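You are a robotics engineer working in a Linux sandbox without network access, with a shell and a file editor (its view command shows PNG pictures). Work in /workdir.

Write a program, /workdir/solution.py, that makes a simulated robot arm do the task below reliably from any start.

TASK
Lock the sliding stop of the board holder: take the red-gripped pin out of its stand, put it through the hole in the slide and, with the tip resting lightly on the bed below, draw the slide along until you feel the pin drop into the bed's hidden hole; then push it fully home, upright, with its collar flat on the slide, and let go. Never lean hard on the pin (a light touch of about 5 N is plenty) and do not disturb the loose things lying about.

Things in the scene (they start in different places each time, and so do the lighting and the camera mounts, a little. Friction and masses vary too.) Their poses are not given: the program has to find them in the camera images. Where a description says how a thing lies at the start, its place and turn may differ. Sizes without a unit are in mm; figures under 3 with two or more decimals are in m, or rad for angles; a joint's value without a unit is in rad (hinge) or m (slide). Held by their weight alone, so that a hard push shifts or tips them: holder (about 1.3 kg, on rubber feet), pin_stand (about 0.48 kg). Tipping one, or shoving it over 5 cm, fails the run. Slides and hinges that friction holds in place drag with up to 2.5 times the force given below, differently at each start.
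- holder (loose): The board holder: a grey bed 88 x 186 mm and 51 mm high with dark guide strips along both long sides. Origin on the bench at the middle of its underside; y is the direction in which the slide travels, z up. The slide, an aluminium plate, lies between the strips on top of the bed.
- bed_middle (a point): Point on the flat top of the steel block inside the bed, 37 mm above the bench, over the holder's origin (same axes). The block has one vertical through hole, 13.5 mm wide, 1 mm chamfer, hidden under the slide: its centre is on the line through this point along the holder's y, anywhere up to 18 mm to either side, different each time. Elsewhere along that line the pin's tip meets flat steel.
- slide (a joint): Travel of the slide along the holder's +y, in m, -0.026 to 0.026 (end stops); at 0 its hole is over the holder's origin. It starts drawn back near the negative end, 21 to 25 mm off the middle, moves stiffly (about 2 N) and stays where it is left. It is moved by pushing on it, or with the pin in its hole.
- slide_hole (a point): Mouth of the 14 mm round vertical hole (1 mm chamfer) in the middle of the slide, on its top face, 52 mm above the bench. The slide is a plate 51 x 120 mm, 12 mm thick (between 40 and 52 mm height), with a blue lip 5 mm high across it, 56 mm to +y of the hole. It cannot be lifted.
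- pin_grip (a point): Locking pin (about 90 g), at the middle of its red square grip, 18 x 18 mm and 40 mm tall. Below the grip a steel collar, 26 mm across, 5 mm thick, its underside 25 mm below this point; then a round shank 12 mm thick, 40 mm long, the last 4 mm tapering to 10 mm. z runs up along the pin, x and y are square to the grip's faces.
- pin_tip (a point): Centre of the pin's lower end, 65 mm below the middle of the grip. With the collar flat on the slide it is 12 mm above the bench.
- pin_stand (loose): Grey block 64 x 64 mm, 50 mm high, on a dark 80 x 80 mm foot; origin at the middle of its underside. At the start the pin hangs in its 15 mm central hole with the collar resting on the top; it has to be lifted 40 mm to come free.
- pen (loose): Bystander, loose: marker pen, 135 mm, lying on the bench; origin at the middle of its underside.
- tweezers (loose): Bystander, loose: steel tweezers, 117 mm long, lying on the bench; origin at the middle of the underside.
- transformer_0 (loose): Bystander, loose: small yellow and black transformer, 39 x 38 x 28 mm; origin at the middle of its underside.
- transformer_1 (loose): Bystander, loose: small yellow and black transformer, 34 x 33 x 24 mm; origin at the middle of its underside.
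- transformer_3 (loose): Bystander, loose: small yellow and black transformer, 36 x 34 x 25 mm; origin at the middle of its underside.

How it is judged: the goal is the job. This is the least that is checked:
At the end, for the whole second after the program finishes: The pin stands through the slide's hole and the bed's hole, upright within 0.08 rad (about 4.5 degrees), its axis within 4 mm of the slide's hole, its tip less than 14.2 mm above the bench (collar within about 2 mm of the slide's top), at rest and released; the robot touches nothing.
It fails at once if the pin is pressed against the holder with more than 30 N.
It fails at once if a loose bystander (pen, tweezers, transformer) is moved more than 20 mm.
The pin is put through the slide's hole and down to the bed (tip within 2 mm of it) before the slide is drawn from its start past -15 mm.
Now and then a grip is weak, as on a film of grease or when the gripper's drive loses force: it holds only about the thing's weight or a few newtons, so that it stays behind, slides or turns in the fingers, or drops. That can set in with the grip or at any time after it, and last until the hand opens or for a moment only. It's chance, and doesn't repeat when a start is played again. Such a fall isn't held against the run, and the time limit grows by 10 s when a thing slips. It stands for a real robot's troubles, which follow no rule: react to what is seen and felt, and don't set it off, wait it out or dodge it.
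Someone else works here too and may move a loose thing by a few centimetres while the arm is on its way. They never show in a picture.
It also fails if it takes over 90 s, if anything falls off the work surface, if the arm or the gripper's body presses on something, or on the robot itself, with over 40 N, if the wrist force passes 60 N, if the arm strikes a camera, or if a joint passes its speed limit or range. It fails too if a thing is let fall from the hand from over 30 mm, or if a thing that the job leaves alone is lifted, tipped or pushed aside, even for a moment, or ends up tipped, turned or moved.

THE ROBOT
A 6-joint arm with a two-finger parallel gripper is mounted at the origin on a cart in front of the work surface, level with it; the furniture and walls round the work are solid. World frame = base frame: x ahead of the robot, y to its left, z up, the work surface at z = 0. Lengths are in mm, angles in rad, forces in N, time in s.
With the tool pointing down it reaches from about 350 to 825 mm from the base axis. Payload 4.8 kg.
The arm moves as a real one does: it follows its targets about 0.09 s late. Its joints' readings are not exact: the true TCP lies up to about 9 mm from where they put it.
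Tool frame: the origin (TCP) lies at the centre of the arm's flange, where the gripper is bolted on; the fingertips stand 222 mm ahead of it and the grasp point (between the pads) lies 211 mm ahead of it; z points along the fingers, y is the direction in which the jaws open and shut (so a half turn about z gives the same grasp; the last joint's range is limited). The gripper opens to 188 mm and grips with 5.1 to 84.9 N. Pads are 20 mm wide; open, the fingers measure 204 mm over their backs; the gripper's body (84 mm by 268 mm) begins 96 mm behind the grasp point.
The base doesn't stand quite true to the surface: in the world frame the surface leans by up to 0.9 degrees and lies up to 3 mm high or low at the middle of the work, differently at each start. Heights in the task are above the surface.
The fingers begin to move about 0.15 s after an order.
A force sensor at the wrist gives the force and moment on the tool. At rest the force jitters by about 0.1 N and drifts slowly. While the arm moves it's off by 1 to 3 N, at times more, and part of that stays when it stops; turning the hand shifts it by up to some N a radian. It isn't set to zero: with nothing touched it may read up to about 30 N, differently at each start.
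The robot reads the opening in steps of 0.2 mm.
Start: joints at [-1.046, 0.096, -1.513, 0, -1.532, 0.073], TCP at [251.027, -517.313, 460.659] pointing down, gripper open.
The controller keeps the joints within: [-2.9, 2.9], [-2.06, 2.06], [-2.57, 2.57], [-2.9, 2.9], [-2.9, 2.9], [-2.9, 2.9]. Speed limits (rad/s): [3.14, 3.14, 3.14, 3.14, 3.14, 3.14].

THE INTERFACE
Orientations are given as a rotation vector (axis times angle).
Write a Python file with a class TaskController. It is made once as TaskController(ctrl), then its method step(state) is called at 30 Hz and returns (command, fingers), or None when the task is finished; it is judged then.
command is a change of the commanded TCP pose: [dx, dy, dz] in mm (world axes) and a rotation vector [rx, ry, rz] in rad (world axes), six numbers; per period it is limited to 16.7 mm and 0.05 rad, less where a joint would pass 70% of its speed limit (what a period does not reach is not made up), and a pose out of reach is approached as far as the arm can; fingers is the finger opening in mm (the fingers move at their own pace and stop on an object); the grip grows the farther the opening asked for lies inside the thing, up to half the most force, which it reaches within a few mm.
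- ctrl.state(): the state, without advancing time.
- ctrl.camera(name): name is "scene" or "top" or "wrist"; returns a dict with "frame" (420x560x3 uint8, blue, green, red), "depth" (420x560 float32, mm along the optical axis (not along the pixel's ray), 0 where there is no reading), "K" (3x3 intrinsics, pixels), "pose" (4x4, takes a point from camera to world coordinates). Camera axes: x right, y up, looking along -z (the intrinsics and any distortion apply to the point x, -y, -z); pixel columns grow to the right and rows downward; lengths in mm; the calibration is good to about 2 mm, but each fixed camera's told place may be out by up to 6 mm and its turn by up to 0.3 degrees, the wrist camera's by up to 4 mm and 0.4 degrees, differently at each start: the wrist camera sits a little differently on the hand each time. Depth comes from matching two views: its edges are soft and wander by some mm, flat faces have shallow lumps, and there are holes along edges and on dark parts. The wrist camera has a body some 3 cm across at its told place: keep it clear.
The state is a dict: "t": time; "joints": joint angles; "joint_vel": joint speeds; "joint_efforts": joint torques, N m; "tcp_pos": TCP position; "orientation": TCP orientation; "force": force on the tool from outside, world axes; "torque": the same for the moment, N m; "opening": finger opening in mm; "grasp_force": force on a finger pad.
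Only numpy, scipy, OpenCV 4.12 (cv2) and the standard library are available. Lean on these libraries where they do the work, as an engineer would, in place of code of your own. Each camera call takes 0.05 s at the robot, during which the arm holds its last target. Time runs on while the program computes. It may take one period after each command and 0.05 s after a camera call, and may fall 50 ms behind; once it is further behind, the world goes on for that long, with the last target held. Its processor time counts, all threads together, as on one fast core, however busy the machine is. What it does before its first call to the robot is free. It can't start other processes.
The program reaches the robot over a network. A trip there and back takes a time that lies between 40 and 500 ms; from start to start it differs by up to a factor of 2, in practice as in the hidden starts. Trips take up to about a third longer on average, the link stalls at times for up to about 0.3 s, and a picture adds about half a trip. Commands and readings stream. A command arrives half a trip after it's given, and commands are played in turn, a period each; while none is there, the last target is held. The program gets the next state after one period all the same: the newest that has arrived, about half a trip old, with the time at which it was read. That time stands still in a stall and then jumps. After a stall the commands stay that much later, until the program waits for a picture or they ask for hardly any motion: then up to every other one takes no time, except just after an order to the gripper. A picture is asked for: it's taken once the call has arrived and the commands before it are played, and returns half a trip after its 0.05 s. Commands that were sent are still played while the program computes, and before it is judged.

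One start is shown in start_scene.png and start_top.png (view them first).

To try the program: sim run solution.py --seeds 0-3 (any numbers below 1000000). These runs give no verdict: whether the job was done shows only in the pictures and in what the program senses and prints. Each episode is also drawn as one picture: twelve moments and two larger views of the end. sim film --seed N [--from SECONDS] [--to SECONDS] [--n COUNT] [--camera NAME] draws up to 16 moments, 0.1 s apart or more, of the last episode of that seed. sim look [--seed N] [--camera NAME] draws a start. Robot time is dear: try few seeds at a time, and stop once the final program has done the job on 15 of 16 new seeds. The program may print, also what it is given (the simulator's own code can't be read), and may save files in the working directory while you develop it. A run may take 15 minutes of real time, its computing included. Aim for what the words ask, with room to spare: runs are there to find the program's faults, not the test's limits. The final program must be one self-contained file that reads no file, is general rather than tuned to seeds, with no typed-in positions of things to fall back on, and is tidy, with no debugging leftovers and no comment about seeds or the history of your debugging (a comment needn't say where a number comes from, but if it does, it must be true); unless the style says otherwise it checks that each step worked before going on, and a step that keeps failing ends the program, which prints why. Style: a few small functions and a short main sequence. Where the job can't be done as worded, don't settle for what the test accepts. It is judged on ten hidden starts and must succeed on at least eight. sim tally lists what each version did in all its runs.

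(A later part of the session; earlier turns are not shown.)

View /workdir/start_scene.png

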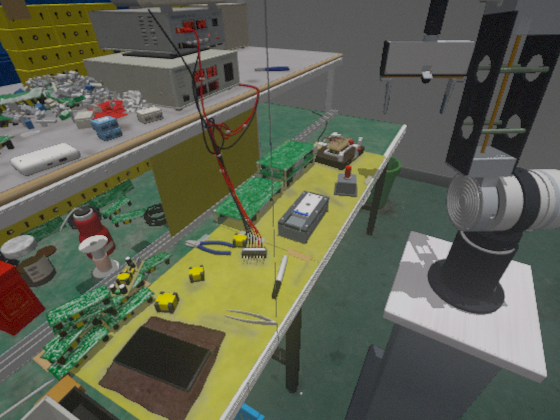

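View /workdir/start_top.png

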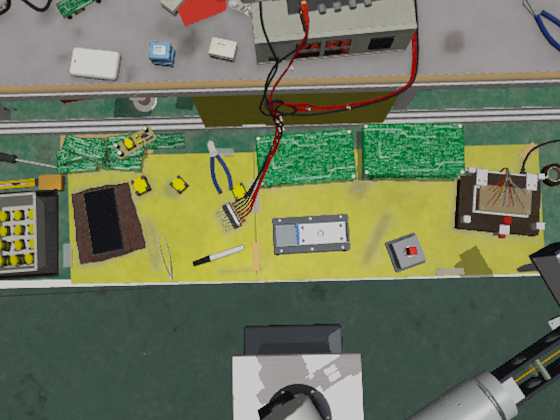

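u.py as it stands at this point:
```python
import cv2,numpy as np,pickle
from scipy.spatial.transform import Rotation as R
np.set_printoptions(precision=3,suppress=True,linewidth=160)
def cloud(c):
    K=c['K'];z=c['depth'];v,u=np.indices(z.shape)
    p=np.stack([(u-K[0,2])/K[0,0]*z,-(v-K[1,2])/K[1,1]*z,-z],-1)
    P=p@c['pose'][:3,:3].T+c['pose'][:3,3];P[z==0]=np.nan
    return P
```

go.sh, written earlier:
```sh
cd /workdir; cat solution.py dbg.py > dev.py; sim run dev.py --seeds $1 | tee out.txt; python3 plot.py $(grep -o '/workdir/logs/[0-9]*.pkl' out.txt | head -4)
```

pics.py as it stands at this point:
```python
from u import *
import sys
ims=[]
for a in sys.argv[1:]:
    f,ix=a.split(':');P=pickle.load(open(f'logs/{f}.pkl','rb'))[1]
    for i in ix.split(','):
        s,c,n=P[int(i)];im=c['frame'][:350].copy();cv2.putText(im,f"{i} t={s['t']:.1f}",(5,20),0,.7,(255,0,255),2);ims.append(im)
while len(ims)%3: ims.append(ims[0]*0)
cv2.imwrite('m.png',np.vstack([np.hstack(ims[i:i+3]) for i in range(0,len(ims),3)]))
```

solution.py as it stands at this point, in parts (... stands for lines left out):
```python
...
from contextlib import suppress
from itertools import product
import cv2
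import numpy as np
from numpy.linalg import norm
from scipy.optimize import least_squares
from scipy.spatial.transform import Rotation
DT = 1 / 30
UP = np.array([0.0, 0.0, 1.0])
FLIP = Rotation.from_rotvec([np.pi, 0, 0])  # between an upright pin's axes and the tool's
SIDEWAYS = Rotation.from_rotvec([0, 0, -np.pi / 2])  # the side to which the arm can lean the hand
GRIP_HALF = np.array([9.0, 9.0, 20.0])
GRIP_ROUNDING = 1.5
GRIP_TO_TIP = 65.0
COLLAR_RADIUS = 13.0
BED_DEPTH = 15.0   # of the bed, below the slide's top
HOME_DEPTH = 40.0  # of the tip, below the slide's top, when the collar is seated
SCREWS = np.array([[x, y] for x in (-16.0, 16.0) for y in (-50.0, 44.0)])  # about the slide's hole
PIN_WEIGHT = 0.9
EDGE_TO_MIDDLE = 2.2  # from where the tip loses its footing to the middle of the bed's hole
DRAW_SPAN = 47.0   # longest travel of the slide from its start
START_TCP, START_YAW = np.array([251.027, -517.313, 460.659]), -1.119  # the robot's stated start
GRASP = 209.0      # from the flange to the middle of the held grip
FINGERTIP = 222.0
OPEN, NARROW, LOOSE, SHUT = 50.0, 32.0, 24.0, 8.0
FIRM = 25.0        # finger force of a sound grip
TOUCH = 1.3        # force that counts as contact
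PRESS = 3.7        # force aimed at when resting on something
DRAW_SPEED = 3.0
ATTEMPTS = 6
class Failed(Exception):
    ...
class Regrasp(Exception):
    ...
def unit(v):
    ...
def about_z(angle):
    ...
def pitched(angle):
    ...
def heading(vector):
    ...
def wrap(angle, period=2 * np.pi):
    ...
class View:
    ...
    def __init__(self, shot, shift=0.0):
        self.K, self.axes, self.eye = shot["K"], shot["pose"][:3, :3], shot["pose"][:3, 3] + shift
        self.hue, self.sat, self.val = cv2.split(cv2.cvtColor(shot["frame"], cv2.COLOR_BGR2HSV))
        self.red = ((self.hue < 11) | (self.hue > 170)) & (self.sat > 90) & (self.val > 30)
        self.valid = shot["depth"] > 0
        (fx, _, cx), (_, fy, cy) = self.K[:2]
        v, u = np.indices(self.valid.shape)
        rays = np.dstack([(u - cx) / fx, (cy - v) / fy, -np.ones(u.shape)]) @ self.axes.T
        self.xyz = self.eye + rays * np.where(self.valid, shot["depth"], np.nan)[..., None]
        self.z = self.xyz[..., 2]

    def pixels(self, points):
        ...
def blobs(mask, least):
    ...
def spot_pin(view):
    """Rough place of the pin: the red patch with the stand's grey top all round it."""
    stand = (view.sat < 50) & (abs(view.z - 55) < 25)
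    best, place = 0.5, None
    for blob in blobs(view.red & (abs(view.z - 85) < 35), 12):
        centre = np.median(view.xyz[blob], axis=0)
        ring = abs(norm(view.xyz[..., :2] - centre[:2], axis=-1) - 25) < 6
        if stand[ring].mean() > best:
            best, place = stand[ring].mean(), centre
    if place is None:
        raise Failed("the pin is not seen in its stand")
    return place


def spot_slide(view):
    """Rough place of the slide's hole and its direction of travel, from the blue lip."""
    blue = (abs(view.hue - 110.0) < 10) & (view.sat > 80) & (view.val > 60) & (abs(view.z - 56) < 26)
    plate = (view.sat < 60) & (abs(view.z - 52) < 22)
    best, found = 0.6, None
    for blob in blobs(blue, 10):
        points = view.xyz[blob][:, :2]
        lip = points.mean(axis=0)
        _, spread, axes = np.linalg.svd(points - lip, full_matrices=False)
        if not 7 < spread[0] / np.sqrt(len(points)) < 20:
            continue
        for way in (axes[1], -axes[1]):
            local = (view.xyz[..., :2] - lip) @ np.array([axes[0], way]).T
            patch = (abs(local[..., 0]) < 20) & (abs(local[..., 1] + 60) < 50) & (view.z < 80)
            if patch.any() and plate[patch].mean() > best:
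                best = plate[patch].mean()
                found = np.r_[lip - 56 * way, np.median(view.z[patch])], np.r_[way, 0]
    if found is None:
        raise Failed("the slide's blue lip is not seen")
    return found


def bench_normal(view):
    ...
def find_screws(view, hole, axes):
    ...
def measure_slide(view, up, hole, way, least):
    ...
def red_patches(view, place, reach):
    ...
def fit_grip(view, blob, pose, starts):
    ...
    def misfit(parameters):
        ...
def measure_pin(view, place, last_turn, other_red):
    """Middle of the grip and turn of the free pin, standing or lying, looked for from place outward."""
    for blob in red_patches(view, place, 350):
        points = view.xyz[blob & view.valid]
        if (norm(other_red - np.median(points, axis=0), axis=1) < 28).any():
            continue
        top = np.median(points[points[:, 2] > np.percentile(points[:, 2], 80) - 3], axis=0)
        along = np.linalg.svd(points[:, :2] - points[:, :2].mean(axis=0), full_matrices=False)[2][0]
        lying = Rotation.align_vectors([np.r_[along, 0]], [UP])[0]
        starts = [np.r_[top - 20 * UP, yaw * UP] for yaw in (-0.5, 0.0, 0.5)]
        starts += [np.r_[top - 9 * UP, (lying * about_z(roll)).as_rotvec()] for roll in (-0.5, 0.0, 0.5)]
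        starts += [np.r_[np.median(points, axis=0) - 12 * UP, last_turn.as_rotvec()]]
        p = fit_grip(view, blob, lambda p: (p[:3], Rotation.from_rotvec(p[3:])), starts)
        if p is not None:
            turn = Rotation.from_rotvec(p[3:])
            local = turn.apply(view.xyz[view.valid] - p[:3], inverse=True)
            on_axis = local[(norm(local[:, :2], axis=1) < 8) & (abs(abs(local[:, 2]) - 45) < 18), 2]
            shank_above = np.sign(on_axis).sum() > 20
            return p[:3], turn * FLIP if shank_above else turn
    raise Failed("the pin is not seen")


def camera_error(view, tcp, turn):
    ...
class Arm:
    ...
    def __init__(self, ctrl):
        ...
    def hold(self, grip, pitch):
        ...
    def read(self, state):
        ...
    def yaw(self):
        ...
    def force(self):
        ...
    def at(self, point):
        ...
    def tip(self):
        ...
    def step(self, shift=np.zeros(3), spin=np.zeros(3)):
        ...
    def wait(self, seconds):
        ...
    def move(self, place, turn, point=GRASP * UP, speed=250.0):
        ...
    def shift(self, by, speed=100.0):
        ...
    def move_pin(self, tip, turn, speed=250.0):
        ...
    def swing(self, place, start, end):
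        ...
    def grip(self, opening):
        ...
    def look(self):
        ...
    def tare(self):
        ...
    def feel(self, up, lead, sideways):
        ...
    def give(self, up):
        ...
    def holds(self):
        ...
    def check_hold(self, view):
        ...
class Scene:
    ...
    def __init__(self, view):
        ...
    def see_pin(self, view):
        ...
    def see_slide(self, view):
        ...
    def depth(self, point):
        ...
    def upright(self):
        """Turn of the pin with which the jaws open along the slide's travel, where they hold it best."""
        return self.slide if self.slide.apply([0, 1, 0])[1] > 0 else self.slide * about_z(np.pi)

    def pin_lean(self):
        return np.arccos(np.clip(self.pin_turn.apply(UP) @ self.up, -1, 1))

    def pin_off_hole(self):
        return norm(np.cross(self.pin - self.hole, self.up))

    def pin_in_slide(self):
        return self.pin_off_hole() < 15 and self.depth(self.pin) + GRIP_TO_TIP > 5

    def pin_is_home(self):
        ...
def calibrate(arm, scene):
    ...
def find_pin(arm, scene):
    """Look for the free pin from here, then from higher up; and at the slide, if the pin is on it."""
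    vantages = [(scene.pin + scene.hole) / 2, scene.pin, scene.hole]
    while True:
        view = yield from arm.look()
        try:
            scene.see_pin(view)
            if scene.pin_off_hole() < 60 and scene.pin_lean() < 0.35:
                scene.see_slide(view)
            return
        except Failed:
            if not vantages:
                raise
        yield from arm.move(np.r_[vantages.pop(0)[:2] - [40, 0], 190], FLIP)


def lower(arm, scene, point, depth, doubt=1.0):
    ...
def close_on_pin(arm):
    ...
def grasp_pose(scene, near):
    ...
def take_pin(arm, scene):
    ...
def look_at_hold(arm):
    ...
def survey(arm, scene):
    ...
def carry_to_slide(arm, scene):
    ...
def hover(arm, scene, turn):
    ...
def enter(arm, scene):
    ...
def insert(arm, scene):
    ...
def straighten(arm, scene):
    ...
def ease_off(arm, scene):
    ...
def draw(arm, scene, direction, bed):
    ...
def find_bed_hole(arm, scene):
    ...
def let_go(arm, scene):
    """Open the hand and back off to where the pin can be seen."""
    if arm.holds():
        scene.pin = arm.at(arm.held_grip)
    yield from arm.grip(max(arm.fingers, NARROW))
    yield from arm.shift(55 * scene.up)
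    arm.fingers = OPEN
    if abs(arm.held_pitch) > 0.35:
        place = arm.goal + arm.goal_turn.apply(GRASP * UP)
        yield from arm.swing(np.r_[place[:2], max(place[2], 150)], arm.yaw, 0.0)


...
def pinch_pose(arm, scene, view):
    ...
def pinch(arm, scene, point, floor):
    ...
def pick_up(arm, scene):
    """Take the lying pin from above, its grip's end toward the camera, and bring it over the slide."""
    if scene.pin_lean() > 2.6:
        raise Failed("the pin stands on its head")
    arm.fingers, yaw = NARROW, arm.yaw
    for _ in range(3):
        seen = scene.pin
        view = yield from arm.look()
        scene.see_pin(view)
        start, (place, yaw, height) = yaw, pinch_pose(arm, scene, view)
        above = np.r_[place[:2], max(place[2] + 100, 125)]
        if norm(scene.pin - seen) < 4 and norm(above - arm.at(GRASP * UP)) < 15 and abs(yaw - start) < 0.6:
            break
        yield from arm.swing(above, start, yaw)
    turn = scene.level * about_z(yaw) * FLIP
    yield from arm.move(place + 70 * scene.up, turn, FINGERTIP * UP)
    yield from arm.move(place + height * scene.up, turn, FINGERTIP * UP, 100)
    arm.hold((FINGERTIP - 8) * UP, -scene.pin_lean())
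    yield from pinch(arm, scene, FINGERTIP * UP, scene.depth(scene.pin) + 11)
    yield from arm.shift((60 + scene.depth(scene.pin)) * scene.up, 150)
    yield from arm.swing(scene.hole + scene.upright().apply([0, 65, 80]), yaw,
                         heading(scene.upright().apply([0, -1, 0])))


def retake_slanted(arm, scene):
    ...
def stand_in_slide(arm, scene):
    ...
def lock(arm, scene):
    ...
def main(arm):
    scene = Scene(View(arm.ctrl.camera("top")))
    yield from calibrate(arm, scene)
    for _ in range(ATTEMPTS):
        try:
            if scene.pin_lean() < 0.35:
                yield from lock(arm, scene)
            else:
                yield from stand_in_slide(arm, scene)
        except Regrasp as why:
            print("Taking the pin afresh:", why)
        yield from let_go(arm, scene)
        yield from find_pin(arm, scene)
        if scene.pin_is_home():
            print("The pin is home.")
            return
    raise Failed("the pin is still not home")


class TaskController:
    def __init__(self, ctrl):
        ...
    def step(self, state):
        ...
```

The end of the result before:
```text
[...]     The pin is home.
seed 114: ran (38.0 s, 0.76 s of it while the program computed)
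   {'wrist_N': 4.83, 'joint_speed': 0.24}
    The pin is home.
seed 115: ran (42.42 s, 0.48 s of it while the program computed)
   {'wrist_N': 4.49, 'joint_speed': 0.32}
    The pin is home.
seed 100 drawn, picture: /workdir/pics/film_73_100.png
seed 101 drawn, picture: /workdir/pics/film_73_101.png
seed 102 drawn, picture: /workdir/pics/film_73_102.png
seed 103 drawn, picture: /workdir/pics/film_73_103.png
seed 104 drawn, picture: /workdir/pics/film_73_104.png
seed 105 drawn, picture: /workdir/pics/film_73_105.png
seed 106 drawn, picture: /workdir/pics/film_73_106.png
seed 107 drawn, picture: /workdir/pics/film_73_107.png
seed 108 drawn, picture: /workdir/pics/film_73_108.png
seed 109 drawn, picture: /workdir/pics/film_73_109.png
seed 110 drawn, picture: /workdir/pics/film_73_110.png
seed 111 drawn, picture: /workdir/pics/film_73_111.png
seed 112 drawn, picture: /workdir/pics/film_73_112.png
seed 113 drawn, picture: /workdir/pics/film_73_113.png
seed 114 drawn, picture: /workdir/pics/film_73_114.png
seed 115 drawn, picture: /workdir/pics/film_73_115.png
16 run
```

```bash
cd /workdir; python3 - <<'E'
import cv2,numpy as np
r=[]
for s in range(100,116):
    im=cv2.imread(f'pics/film_73_{s}.png');c=im[790:1010,170:470].copy();c=cv2.resize(c,None,fx=1.4,fy=1.4);cv2.putText(c,str(s),(5,25),0,.8,(255,0,255),2);r.append(c)
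cv2.imwrite('ends.png',np.vstack([np.hstack(r[i:i+4]) for i in range(0,16,4)]))
E
cp solution.py v_final1.py; bash go.sh 106 | cut -c1-150 | head -50
```

View /workdir/ends.png

View /workdir/pics/film_73_106.png

```text
seed 106: ran (41.18 s, 0.82 s of it while the program computed)
  peaks (forces smoothed over 0.04 s; joint_speed as a share of its limit): {'wrist_N': 10.96, 'joint_speed': 0.45}
  printed:
      pin [437.77 -73.72  80.74] rel [-10.59 224.41  24.19] axis [ 0.25 -0.24  0.94]
    [2.7-3.4] find_pin ->  [-1.79 -2.88  0.48]
    [0.0-3.4] calibrate ->  [-1.79 -2.88  0.48]
      pin [437.66 -74.35  80.76] rel [-10.68 223.78  24.22] axis [ 0.25 -0.27  0.93]
      pin [442.79 -76.46  78.99] rel [ -5.51 221.82  22.38] axis [-0.01 -0.01  1.  ]
      pin [443.04 -77.29  78.85] rel [ -5.24 221.01  22.25] axis [-0.02 -0.01  1.  ]
    [11.0-15.2] lower -> -4.64 [-0.35  0.29  0.01]
    [15.4-15.8] close_on_pin ->  [-0.23  0.72 -0.48]
    [10.2-15.8] pinch ->  [-0.23  0.72 -0.48]
    [3.4-17.6] pick_up ->  [-1.04  1.49 -1.  ]
      hold t=18.9 [ -5.47   0.   268.26] 12.0 -0.055 42.4 23.2
    [18.1-18.9] survey ->  [-1.91  2.06 -0.47]
    [18.9-20.4] hover -> 117.41 [-1.71  1.65 -1.03]
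    [21.5-24.6] lower -> 1.05 [-1.6   1.02 10.97]
    [20.4-25.0] enter -> 0.0 [ 0.01 -0.45  1.86]
      hold t=26.4 [ -6.84   0.   268.08] 1.4 -0.081 42.4 23.2
    [25.7-26.4] survey ->  [-0.13  0.05 -0.01]
    [26.4-27.9] hover -> 108.76 [ 0.58  0.77 -0.64]
    [28.9-32.1] lower -> 0.92 [-0.39  1.35  9.81]
    [27.9-32.5] enter -> 0.0 [ 0.09 -0.01  1.3 ]
      hold t=33.9 [ -5.85   0.   268.25] 1.0 -0.066 42.4 23.2
    [33.1-33.9] survey ->  [-0.26 -0.07  0.05]
    [33.9-35.3] hover -> 106.41 [-0.6  -0.04 -0.36]
    [36.2-39.3] lower -> 1.04 [-1.69  0.82 10.82]
    [35.3-39.7] enter -> 0.0 [ 0.21 -0.86  1.62]
    [3.4-39.7] stand_in_slide FAILED the pin cannot be stood in the slide's hole
    Giving up: the pin cannot be stood in the slide's hole
    log /workdir/logs/2210255.pkl camerr [-0.08 -0.32  0.  ]
seed 106 drawn, picture: /workdir/pics/film_74_106.png
1 run
```

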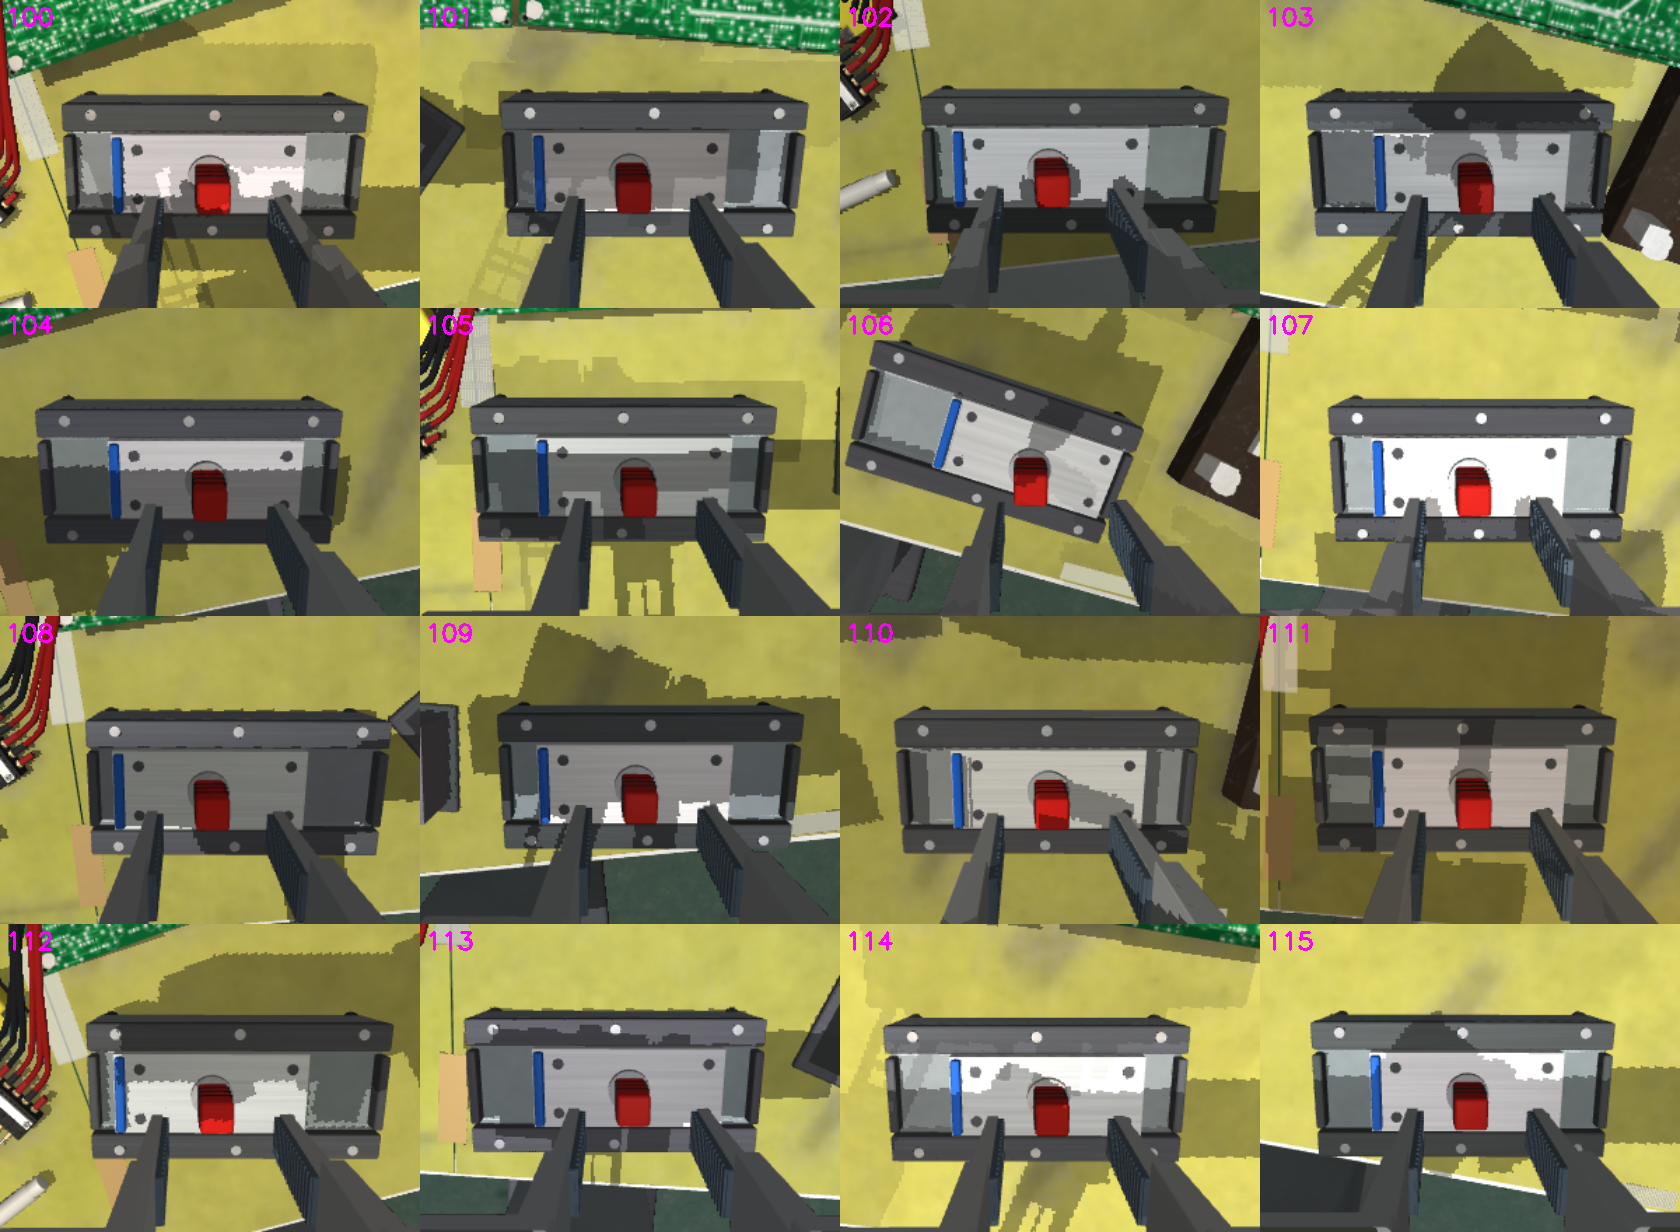

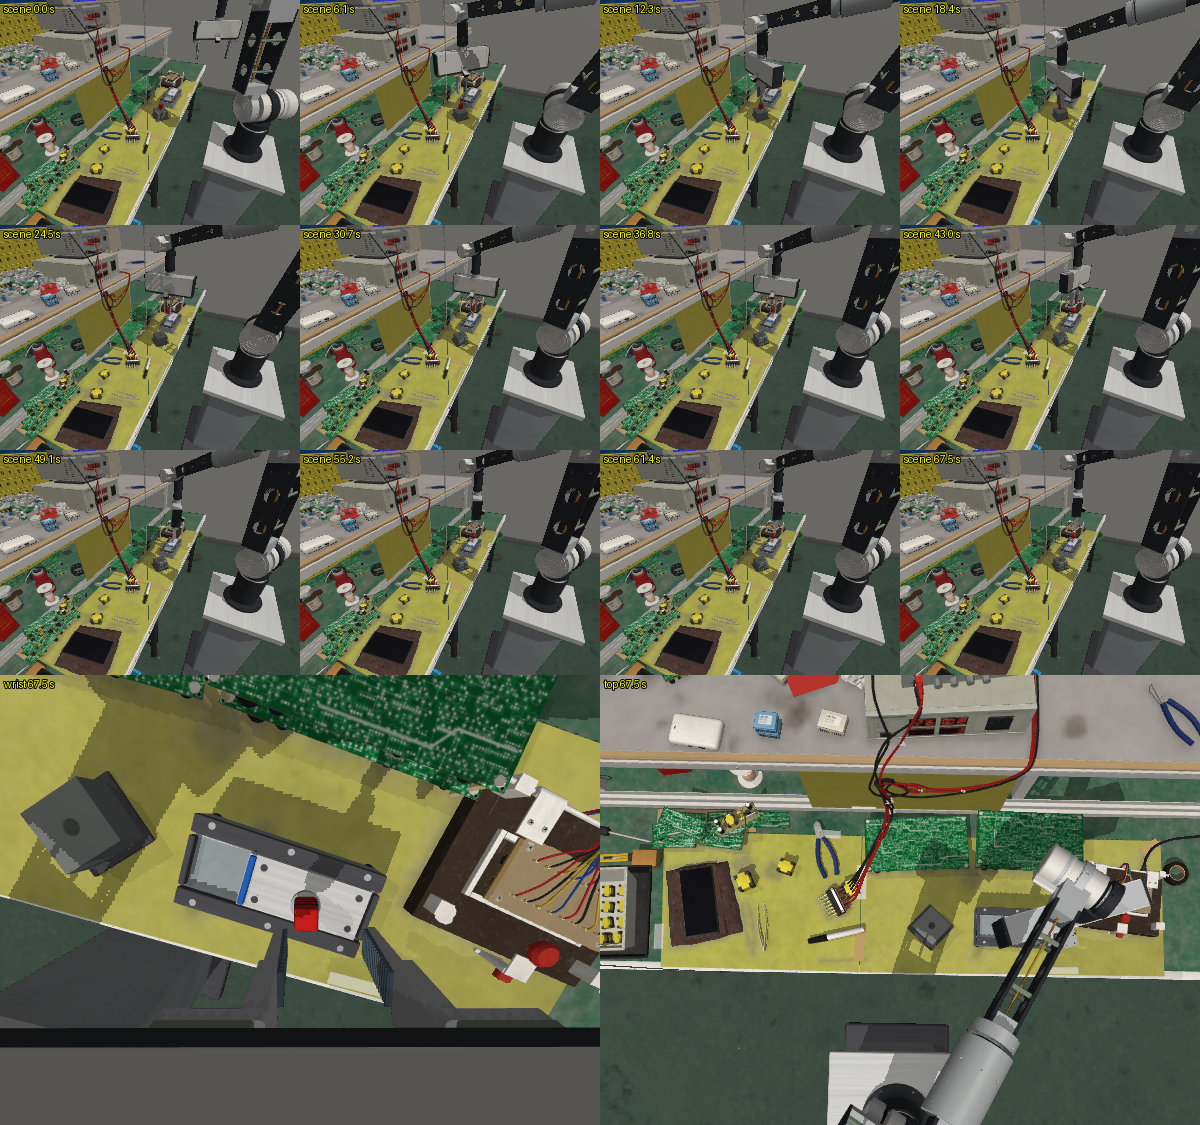

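```bash
cd /workdir; cat > a13.py <<'E'
from u import *
import solution as S
L,P=pickle.load(open('logs/2210255.pkl','rb'));sc=S.Scene(S.View(P[0][1]))
ls=S.least_squares
def f(*a,**k):
    r=ls(*a,**k);print('  ',r.x[:3],R.from_rotvec(r.x[3:]).apply(S.UP),round(r.cost,1),np.sqrt((r.fun[:32]**2).mean()).round(2),r.nfev);return r
S.least_squares=f;ims=[]
for i in(2,4,5):
    v=S.View(P[i][1]);print(i);sc.see_pin(v);b=S.red_patches(v,sc.pin,60)[0];y,x=np.argwhere(b).mean(0).astype(int)
    im=P[i][1]['frame'];i2=im.copy();i2[v.red]=(255,128,0);i2[b]=(255,255,0);ims.append(np.vstack([im[y-45:y+45,x-45:x+45],i2[y-45:y+45,x-45:x+45]]))
cv2.imwrite('m.png',cv2.resize(np.hstack(ims),None,fx=5,fy=5,interpolation=0))
E
python3 a13.py
```

View /workdir/m.png

```text
2
   [437.764 -73.44   80.75 ] [ 0.251 -0.243  0.937] 19.2 1.12 25
   [437.696 -73.402  80.739] [ 0.252 -0.238  0.938] 19.1 1.12 20
   [437.484 -73.751  80.727] [ 0.253 -0.223  0.941] 28.7 1.96 20
   [437.835 -73.802  80.639] [-0.255  0.239 -0.937] 19.8 1.24 25
   [437.827 -73.324  80.867] [-0.244  0.267 -0.932] 21.5 1.4 25
   [437.489 -73.395  80.812] [-0.261  0.231 -0.937] 19.8 1.22 25
   [437.629 -73.434  80.8  ] [ 0.253 -0.238  0.938] 19.1 1.12 25
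4
   [442.976 -76.186  78.987] [-0.007 -0.011  1.   ] 4.8 0.29 8
   [442.977 -76.186  78.987] [-0.007 -0.011  1.   ] 4.8 0.29 7
   [442.976 -76.186  78.987] [-0.007 -0.011  1.   ] 4.8 0.29 9
   [443.521 -78.625  89.68 ] [-0.864  0.468  0.185] 80.6 4.95 11
   [440.037 -76.04   90.477] [-0.849  0.488  0.203] 80.7 5.98 22
   [441.339 -75.42   79.847] [-0.358  0.265 -0.895] 16.4 0.68 10
   [441.265 -75.411  79.725] [ 0.344 -0.263  0.901] 16.5 0.76 10
5
   [443.35  -77.402  78.854] [-0.017 -0.012  1.   ] 4.5 0.34 8
   [443.35  -77.402  78.854] [-0.017 -0.012  1.   ] 4.5 0.34 7
   [443.224 -77.422  78.782] [-0.01   0.064  0.998] 19.5 1.44 9
   [441.081 -78.893  89.352] [0.424 0.882 0.206] 80.0 4.9 18
   [440.884 -78.402  89.464] [0.367 0.906 0.211] 80.6 4.91 15
   [444.058 -75.553  79.354] [ 0.154  0.399 -0.904] 17.8 0.78 15
   [443.351 -77.402  78.854] [-0.017 -0.012  1.   ] 4.5 0.34 12
```

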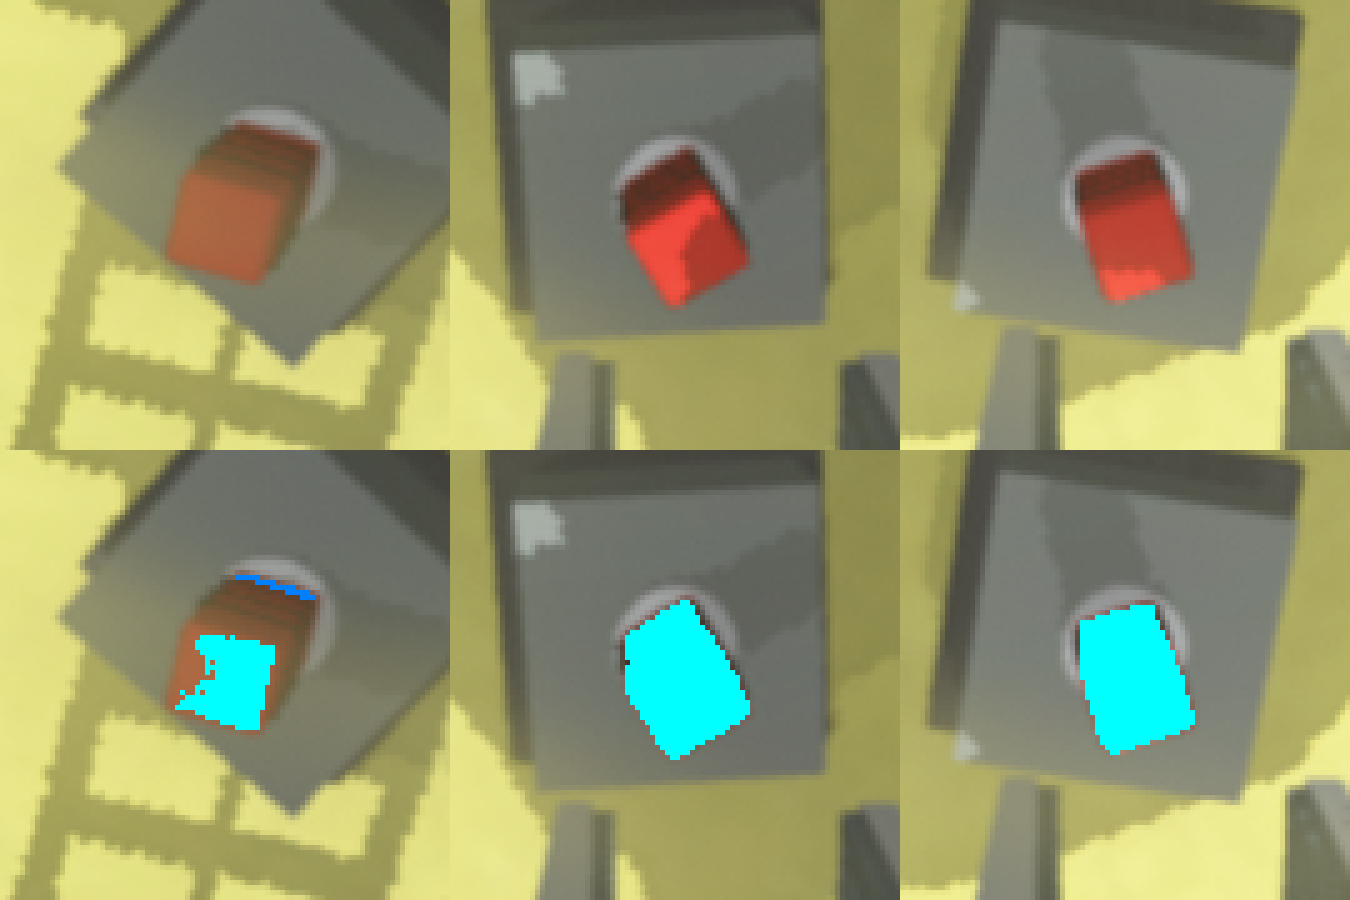

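```bash
cd /workdir; python3 - <<'E'
s=open('solution.py').read()
def rep(a,b):
    global s
    assert a in s,a
    s=s.replace(a,b)
rep("        self.red = ((self.hue < 11) | (self.hue > 170)) & (self.sat > 90) & (self.val > 30)\n",
"""        blue, green, red = cv2.split(shot["frame"])
        self.red = (np.maximum(blue, green) < 0.73 * red) & (red > 30)
""")
rep("""            turn = Rotation.from_rotvec(p[3:])
""","""            turn = Rotation.from_rotvec(p[3:])  # the box fits either way up: tip down unless seen otherwise
            turn = turn if turn.apply(UP)[2] > 0 else turn * FLIP
""")
rep("""        scene.see_pin(view)
        start, (place""","""        scene.see_pin(view)
        if scene.pin_stands():
            raise Regrasp("the pin is standing after all")
        start, (place""")
rep("    def pin_off_hole(self):","    def pin_stands(self):\n        return self.pin_lean() < 0.35\n\n    def pin_off_hole(self):")
s=s.replace("scene.pin_lean() < 0.35","scene.pin_stands()")
rep("    if abs(arm.held_pitch) > 0.35:\n","    if abs(arm.held_pitch) > 0.35 or abs(arm.yaw) > 1:\n")
rep("stand = (view.sat < 50)","stand = (view.sat < 80)")
rep("plate = (view.sat < 60)","plate = (view.sat < 80)")
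open('solution.py','w').write(s)
E
cat > a14.py <<'E'
from u import *
import solution as S, v_final1 as O, glob
res={S:[],O:[]};seen=set()
for f in sorted(glob.glob('logs/*')):
    P=pickle.load(open(f,'rb'))[1];k=round(P[0][1]['pose'][0,3],2)
    if k in seen: continue
    seen.add(k);row=[]
    for M in(O,S):
        sc=M.Scene(M.View(P[0][1]));o=[]
        for i in(1,2,3):
            sc.see_pin(M.View(P[i][1]));o.append(np.r_[sc.pin,sc.pin_lean()])
        # first picture with the pin in the hand
        s,c,_=[p for p in P if 15<p[0]['opening']<20 and p[0]['grasp_force']>5][0] if any(15<p[0]['opening']<20 for p in P) else (None,)*3
        h=np.zeros(3)
        if s:
            class C: state=lambda _:s
            a=M.Arm(C());a.fingers=M.SHUT;a.check_hold(M.View(c));h=a.held_tip
        row.append((np.array(o),h,sc.hole,len(sc.other_red)))
    print(f[-11:-4],'lean old',row[0][0][:,3].round(2),'new',row[1][0][:,3].round(2),'dpos',abs(row[0][0]-row[1][0])[:,:3].max().round(2),'dtip',(row[1][1]-row[0][1]).round(2),'dhole',abs(row[0][2]-row[1][2]).max().round(1),row[1][3])
for f in ['2187224','2187256','2187255','2187249']:
    P=pickle.load(open(f'logs/{f}.pkl','rb'))[1];sc=S.Scene(S.View(P[0][1]));sc.see_pin(S.View(P[-1][1]));print(sc.pin,sc.pin_turn.apply(S.UP))
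E
python3 a14.py
```

```text
2178571 lean old [0.02 0.   0.01] new [0.01 0.01 0.01] dpos 0.1 dtip [ 0.06 -0.    0.13] dhole 0.0 3746
2178610 lean old [0.02 0.02 0.03] new [0.03 0.02 0.02] dpos 0.12 dtip [ 0.53  0.   -0.16] dhole 0.0 3839
2178629 lean old [0.02 0.02 0.02] new [0.02 0.03 0.01] dpos 0.26 dtip [0.61 0.   0.02] dhole 0.0 3359
2179997 lean old [0.02 0.02 0.01] new [0.01 0.03 0.01] dpos 0.15 dtip [ 0.71  0.   -0.28] dhole 0.0 3614
2180027 lean old [0.01 0.03 0.04] new [0.02 0.03 0.04] dpos 0.17 dtip [-0.24  0.    0.04] dhole 0.0 2652
2181695 lean old [0.02 0.01 0.01] new [0.02 0.01 0.03] dpos 0.14 dtip [ 0.01 -0.    0.04] dhole 0.0 3568
2183572 lean old [0.02 0.   0.  ] new [0.01 0.01 0.01] dpos 0.23 dtip [ 0.1  -0.   -0.09] dhole 0.0 4361
2183617 lean old [0.02 0.01 0.01] new [0.02 0.01 0.01] dpos 0.19 dtip [ 0.54 -0.    0.07] dhole 0.0 2798
2183620 lean old [0.01 0.01 0.  ] new [0.01 0.01 0.  ] dpos 0.12 dtip [-0.01  0.   -0.03] dhole 0.0 3337
2183792 lean old [0.01 0.03 0.03] new [0.01 0.03 0.02] dpos 0.21 dtip [0.27 0.   0.08] dhole 0.0 1868
2184237 lean old [0.03 0.03 0.01] new [0.03 0.02 0.01] dpos 0.25 dtip [ 0.3   0.   -0.05] dhole 0.0 4626
2184293 lean old [0.02 0.01 0.02] new [0.02 0.02 0.01] dpos 0.28 dtip [ 0.    0.   -0.01] dhole 0.0 2236
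2184537 lean old [0.02 0.03 0.02] new [0.02 0.04 0.02] dpos 0.11 dtip [ 0.23  0.   -0.  ] dhole 0.0 3061
2184710 lean old [0.01 0.03 0.01] new [0.   0.03 0.02] dpos 0.18 dtip [ 0.6 -0.   0. ] dhole 0.0 2728
2184935 lean old [0.05 0.03 0.01] new [0.03 0.03 0.02] dpos 0.21 dtip [ 0.34  0.   -0.13] dhole 0.0 2657
2184986 lean old [0.01 0.01 0.01] new [0.02 0.01 0.01] dpos 0.14 dtip [ 0.48  0.   -0.19] dhole 0.0 3977
2187249 lean old [0.03 0.01 0.01] new [0.02 0.   0.  ] dpos 0.2 dtip [0. 0. 0.] dhole 0.0 4442
2187255 lean old [0.03 0.   0.02] new [0.02 0.02 0.02] dpos 0.24 dtip [0. 0. 0.] dhole 0.0 2816
2187256 lean old [0.01 0.   0.02] new [0.02 0.01 0.01] dpos 0.1 dtip [0. 0. 0.] dhole 0.0 3315
2197654 lean old [0.05 0.04 0.02] new [0.04 0.03 0.03] dpos 0.26 dtip [-0.08  0.    0.04] dhole 0.0 2238
2197841 lean old [0.02 0.   0.02] new [0.01 0.01 0.02] dpos 0.12 dtip [-0.47 -0.    0.09] dhole 0.0 4598
2198456 lean old [0.   0.01 0.02] new [0.03 0.01 0.01] dpos 0.22 dtip [0.03 0.   0.02] dhole 0.0 3531
2200905 lean old [0.04 0.04 0.  ] new [0.03 0.03 0.01] dpos 0.07 dtip [ 0.29  0.   -0.  ] dhole 0.0 3046
2201783 lean old [0.02 0.03 0.02] new [0.02 0.03 0.02] dpos 0.18 dtip [0.22 0.   0.05] dhole 0.0 3476
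2201786 lean old [0.01 0.02 0.01] new [0.02 0.03 0.02] dpos 0.19 dtip [0.34 0.   0.06] dhole 0.0 2643
2201798 lean old [0.02 0.02 0.03] new [0.02 0.01 0.04] dpos 0.18 dtip [ 0.27  0.   -0.03] dhole 0.0 4318
Traceback (most recent call last):
  File "/workdir/a14.py", line 11, in <module>
    sc.see_pin(M.View(P[i][1]));o.append(np.r_[sc.pin,sc.pin_lean()])
    ~~~~~~~~~~^^^^^^^^^^^^^^^^^
  File "/workdir/v_final1.py", line 400, in see_pin
    self.pin, self.pin_turn = measure_pin(view, self.pin, self.pin_turn, self.other_red)
                              ~~~~~~~~~~~^^^^^^^^^^^^^^^^^^^^^^^^^^^^^^^^^^^^^^^^^^^^^^^
  File "/workdir/v_final1.py", line 239, in measure_pin
    raise Failed("the pin is not seen")
v_final1.Failed: the pin is not seen
```

```bash
cd /workdir; python3 - <<'E'
s=open('a14.py').read()
s=s.replace("            sc.see_pin(M.View(P[i][1]));o.append(np.r_[sc.pin,sc.pin_lean()])","            try: sc.see_pin(M.View(P[i][1]));o.append(np.r_[sc.pin,sc.pin_lean()])\n            except M.Failed: o.append(np.full(4,np.nan))")
s=s.replace("    seen.add(k);row=[]","    seen.add(k);row=[]\n    if f<'logs/2201800': continue")
open('a14.py','w').write(s)
E
python3 a14.py; python3 pics.py 2201964:1,2,3 2210255:1,3,6
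```

View /workdir/m.png

```text
2201964 lean old [ nan  nan 0.02] new [ nan  nan 0.03] dpos nan dtip [0.19 0.   0.02] dhole 0.0 2528
2202395 lean old [ nan  nan 0.03] new [ nan  nan 0.03] dpos nan dtip [0.22 0.   0.  ] dhole 0.0 3303
2202413 lean old [0.01 0.01 0.02] new [0.01 0.01 0.01] dpos 0.08 dtip [ 0.31  0.   -0.13] dhole 0.0 4390
2202542 lean old [0.03 0.02 0.04] new [0.02 0.04 0.04] dpos 0.23 dtip [ 0.19  0.   -0.04] dhole 0.0 3761
2202800 lean old [0.03 0.03 0.02] new [0.03 0.02 0.02] dpos 0.1 dtip [ 0.5  0.  -0. ] dhole 0.0 4216
2210255 lean old [0.35 0.35 0.38] new [0.02 0.03 0.03] dpos 5.22 dtip [0. 0. 0.] dhole 0.0 3886
[ 469.152 -138.435   10.929] [-0.465 -0.879 -0.103]
[ 547.538 -125.211   19.045] [ 0.591 -0.803 -0.08 ]
[ 419.432 -110.598   18.731] [-0.962  0.258 -0.089]
[526.046 -80.208  11.192] [ 0.987 -0.144 -0.074]
```

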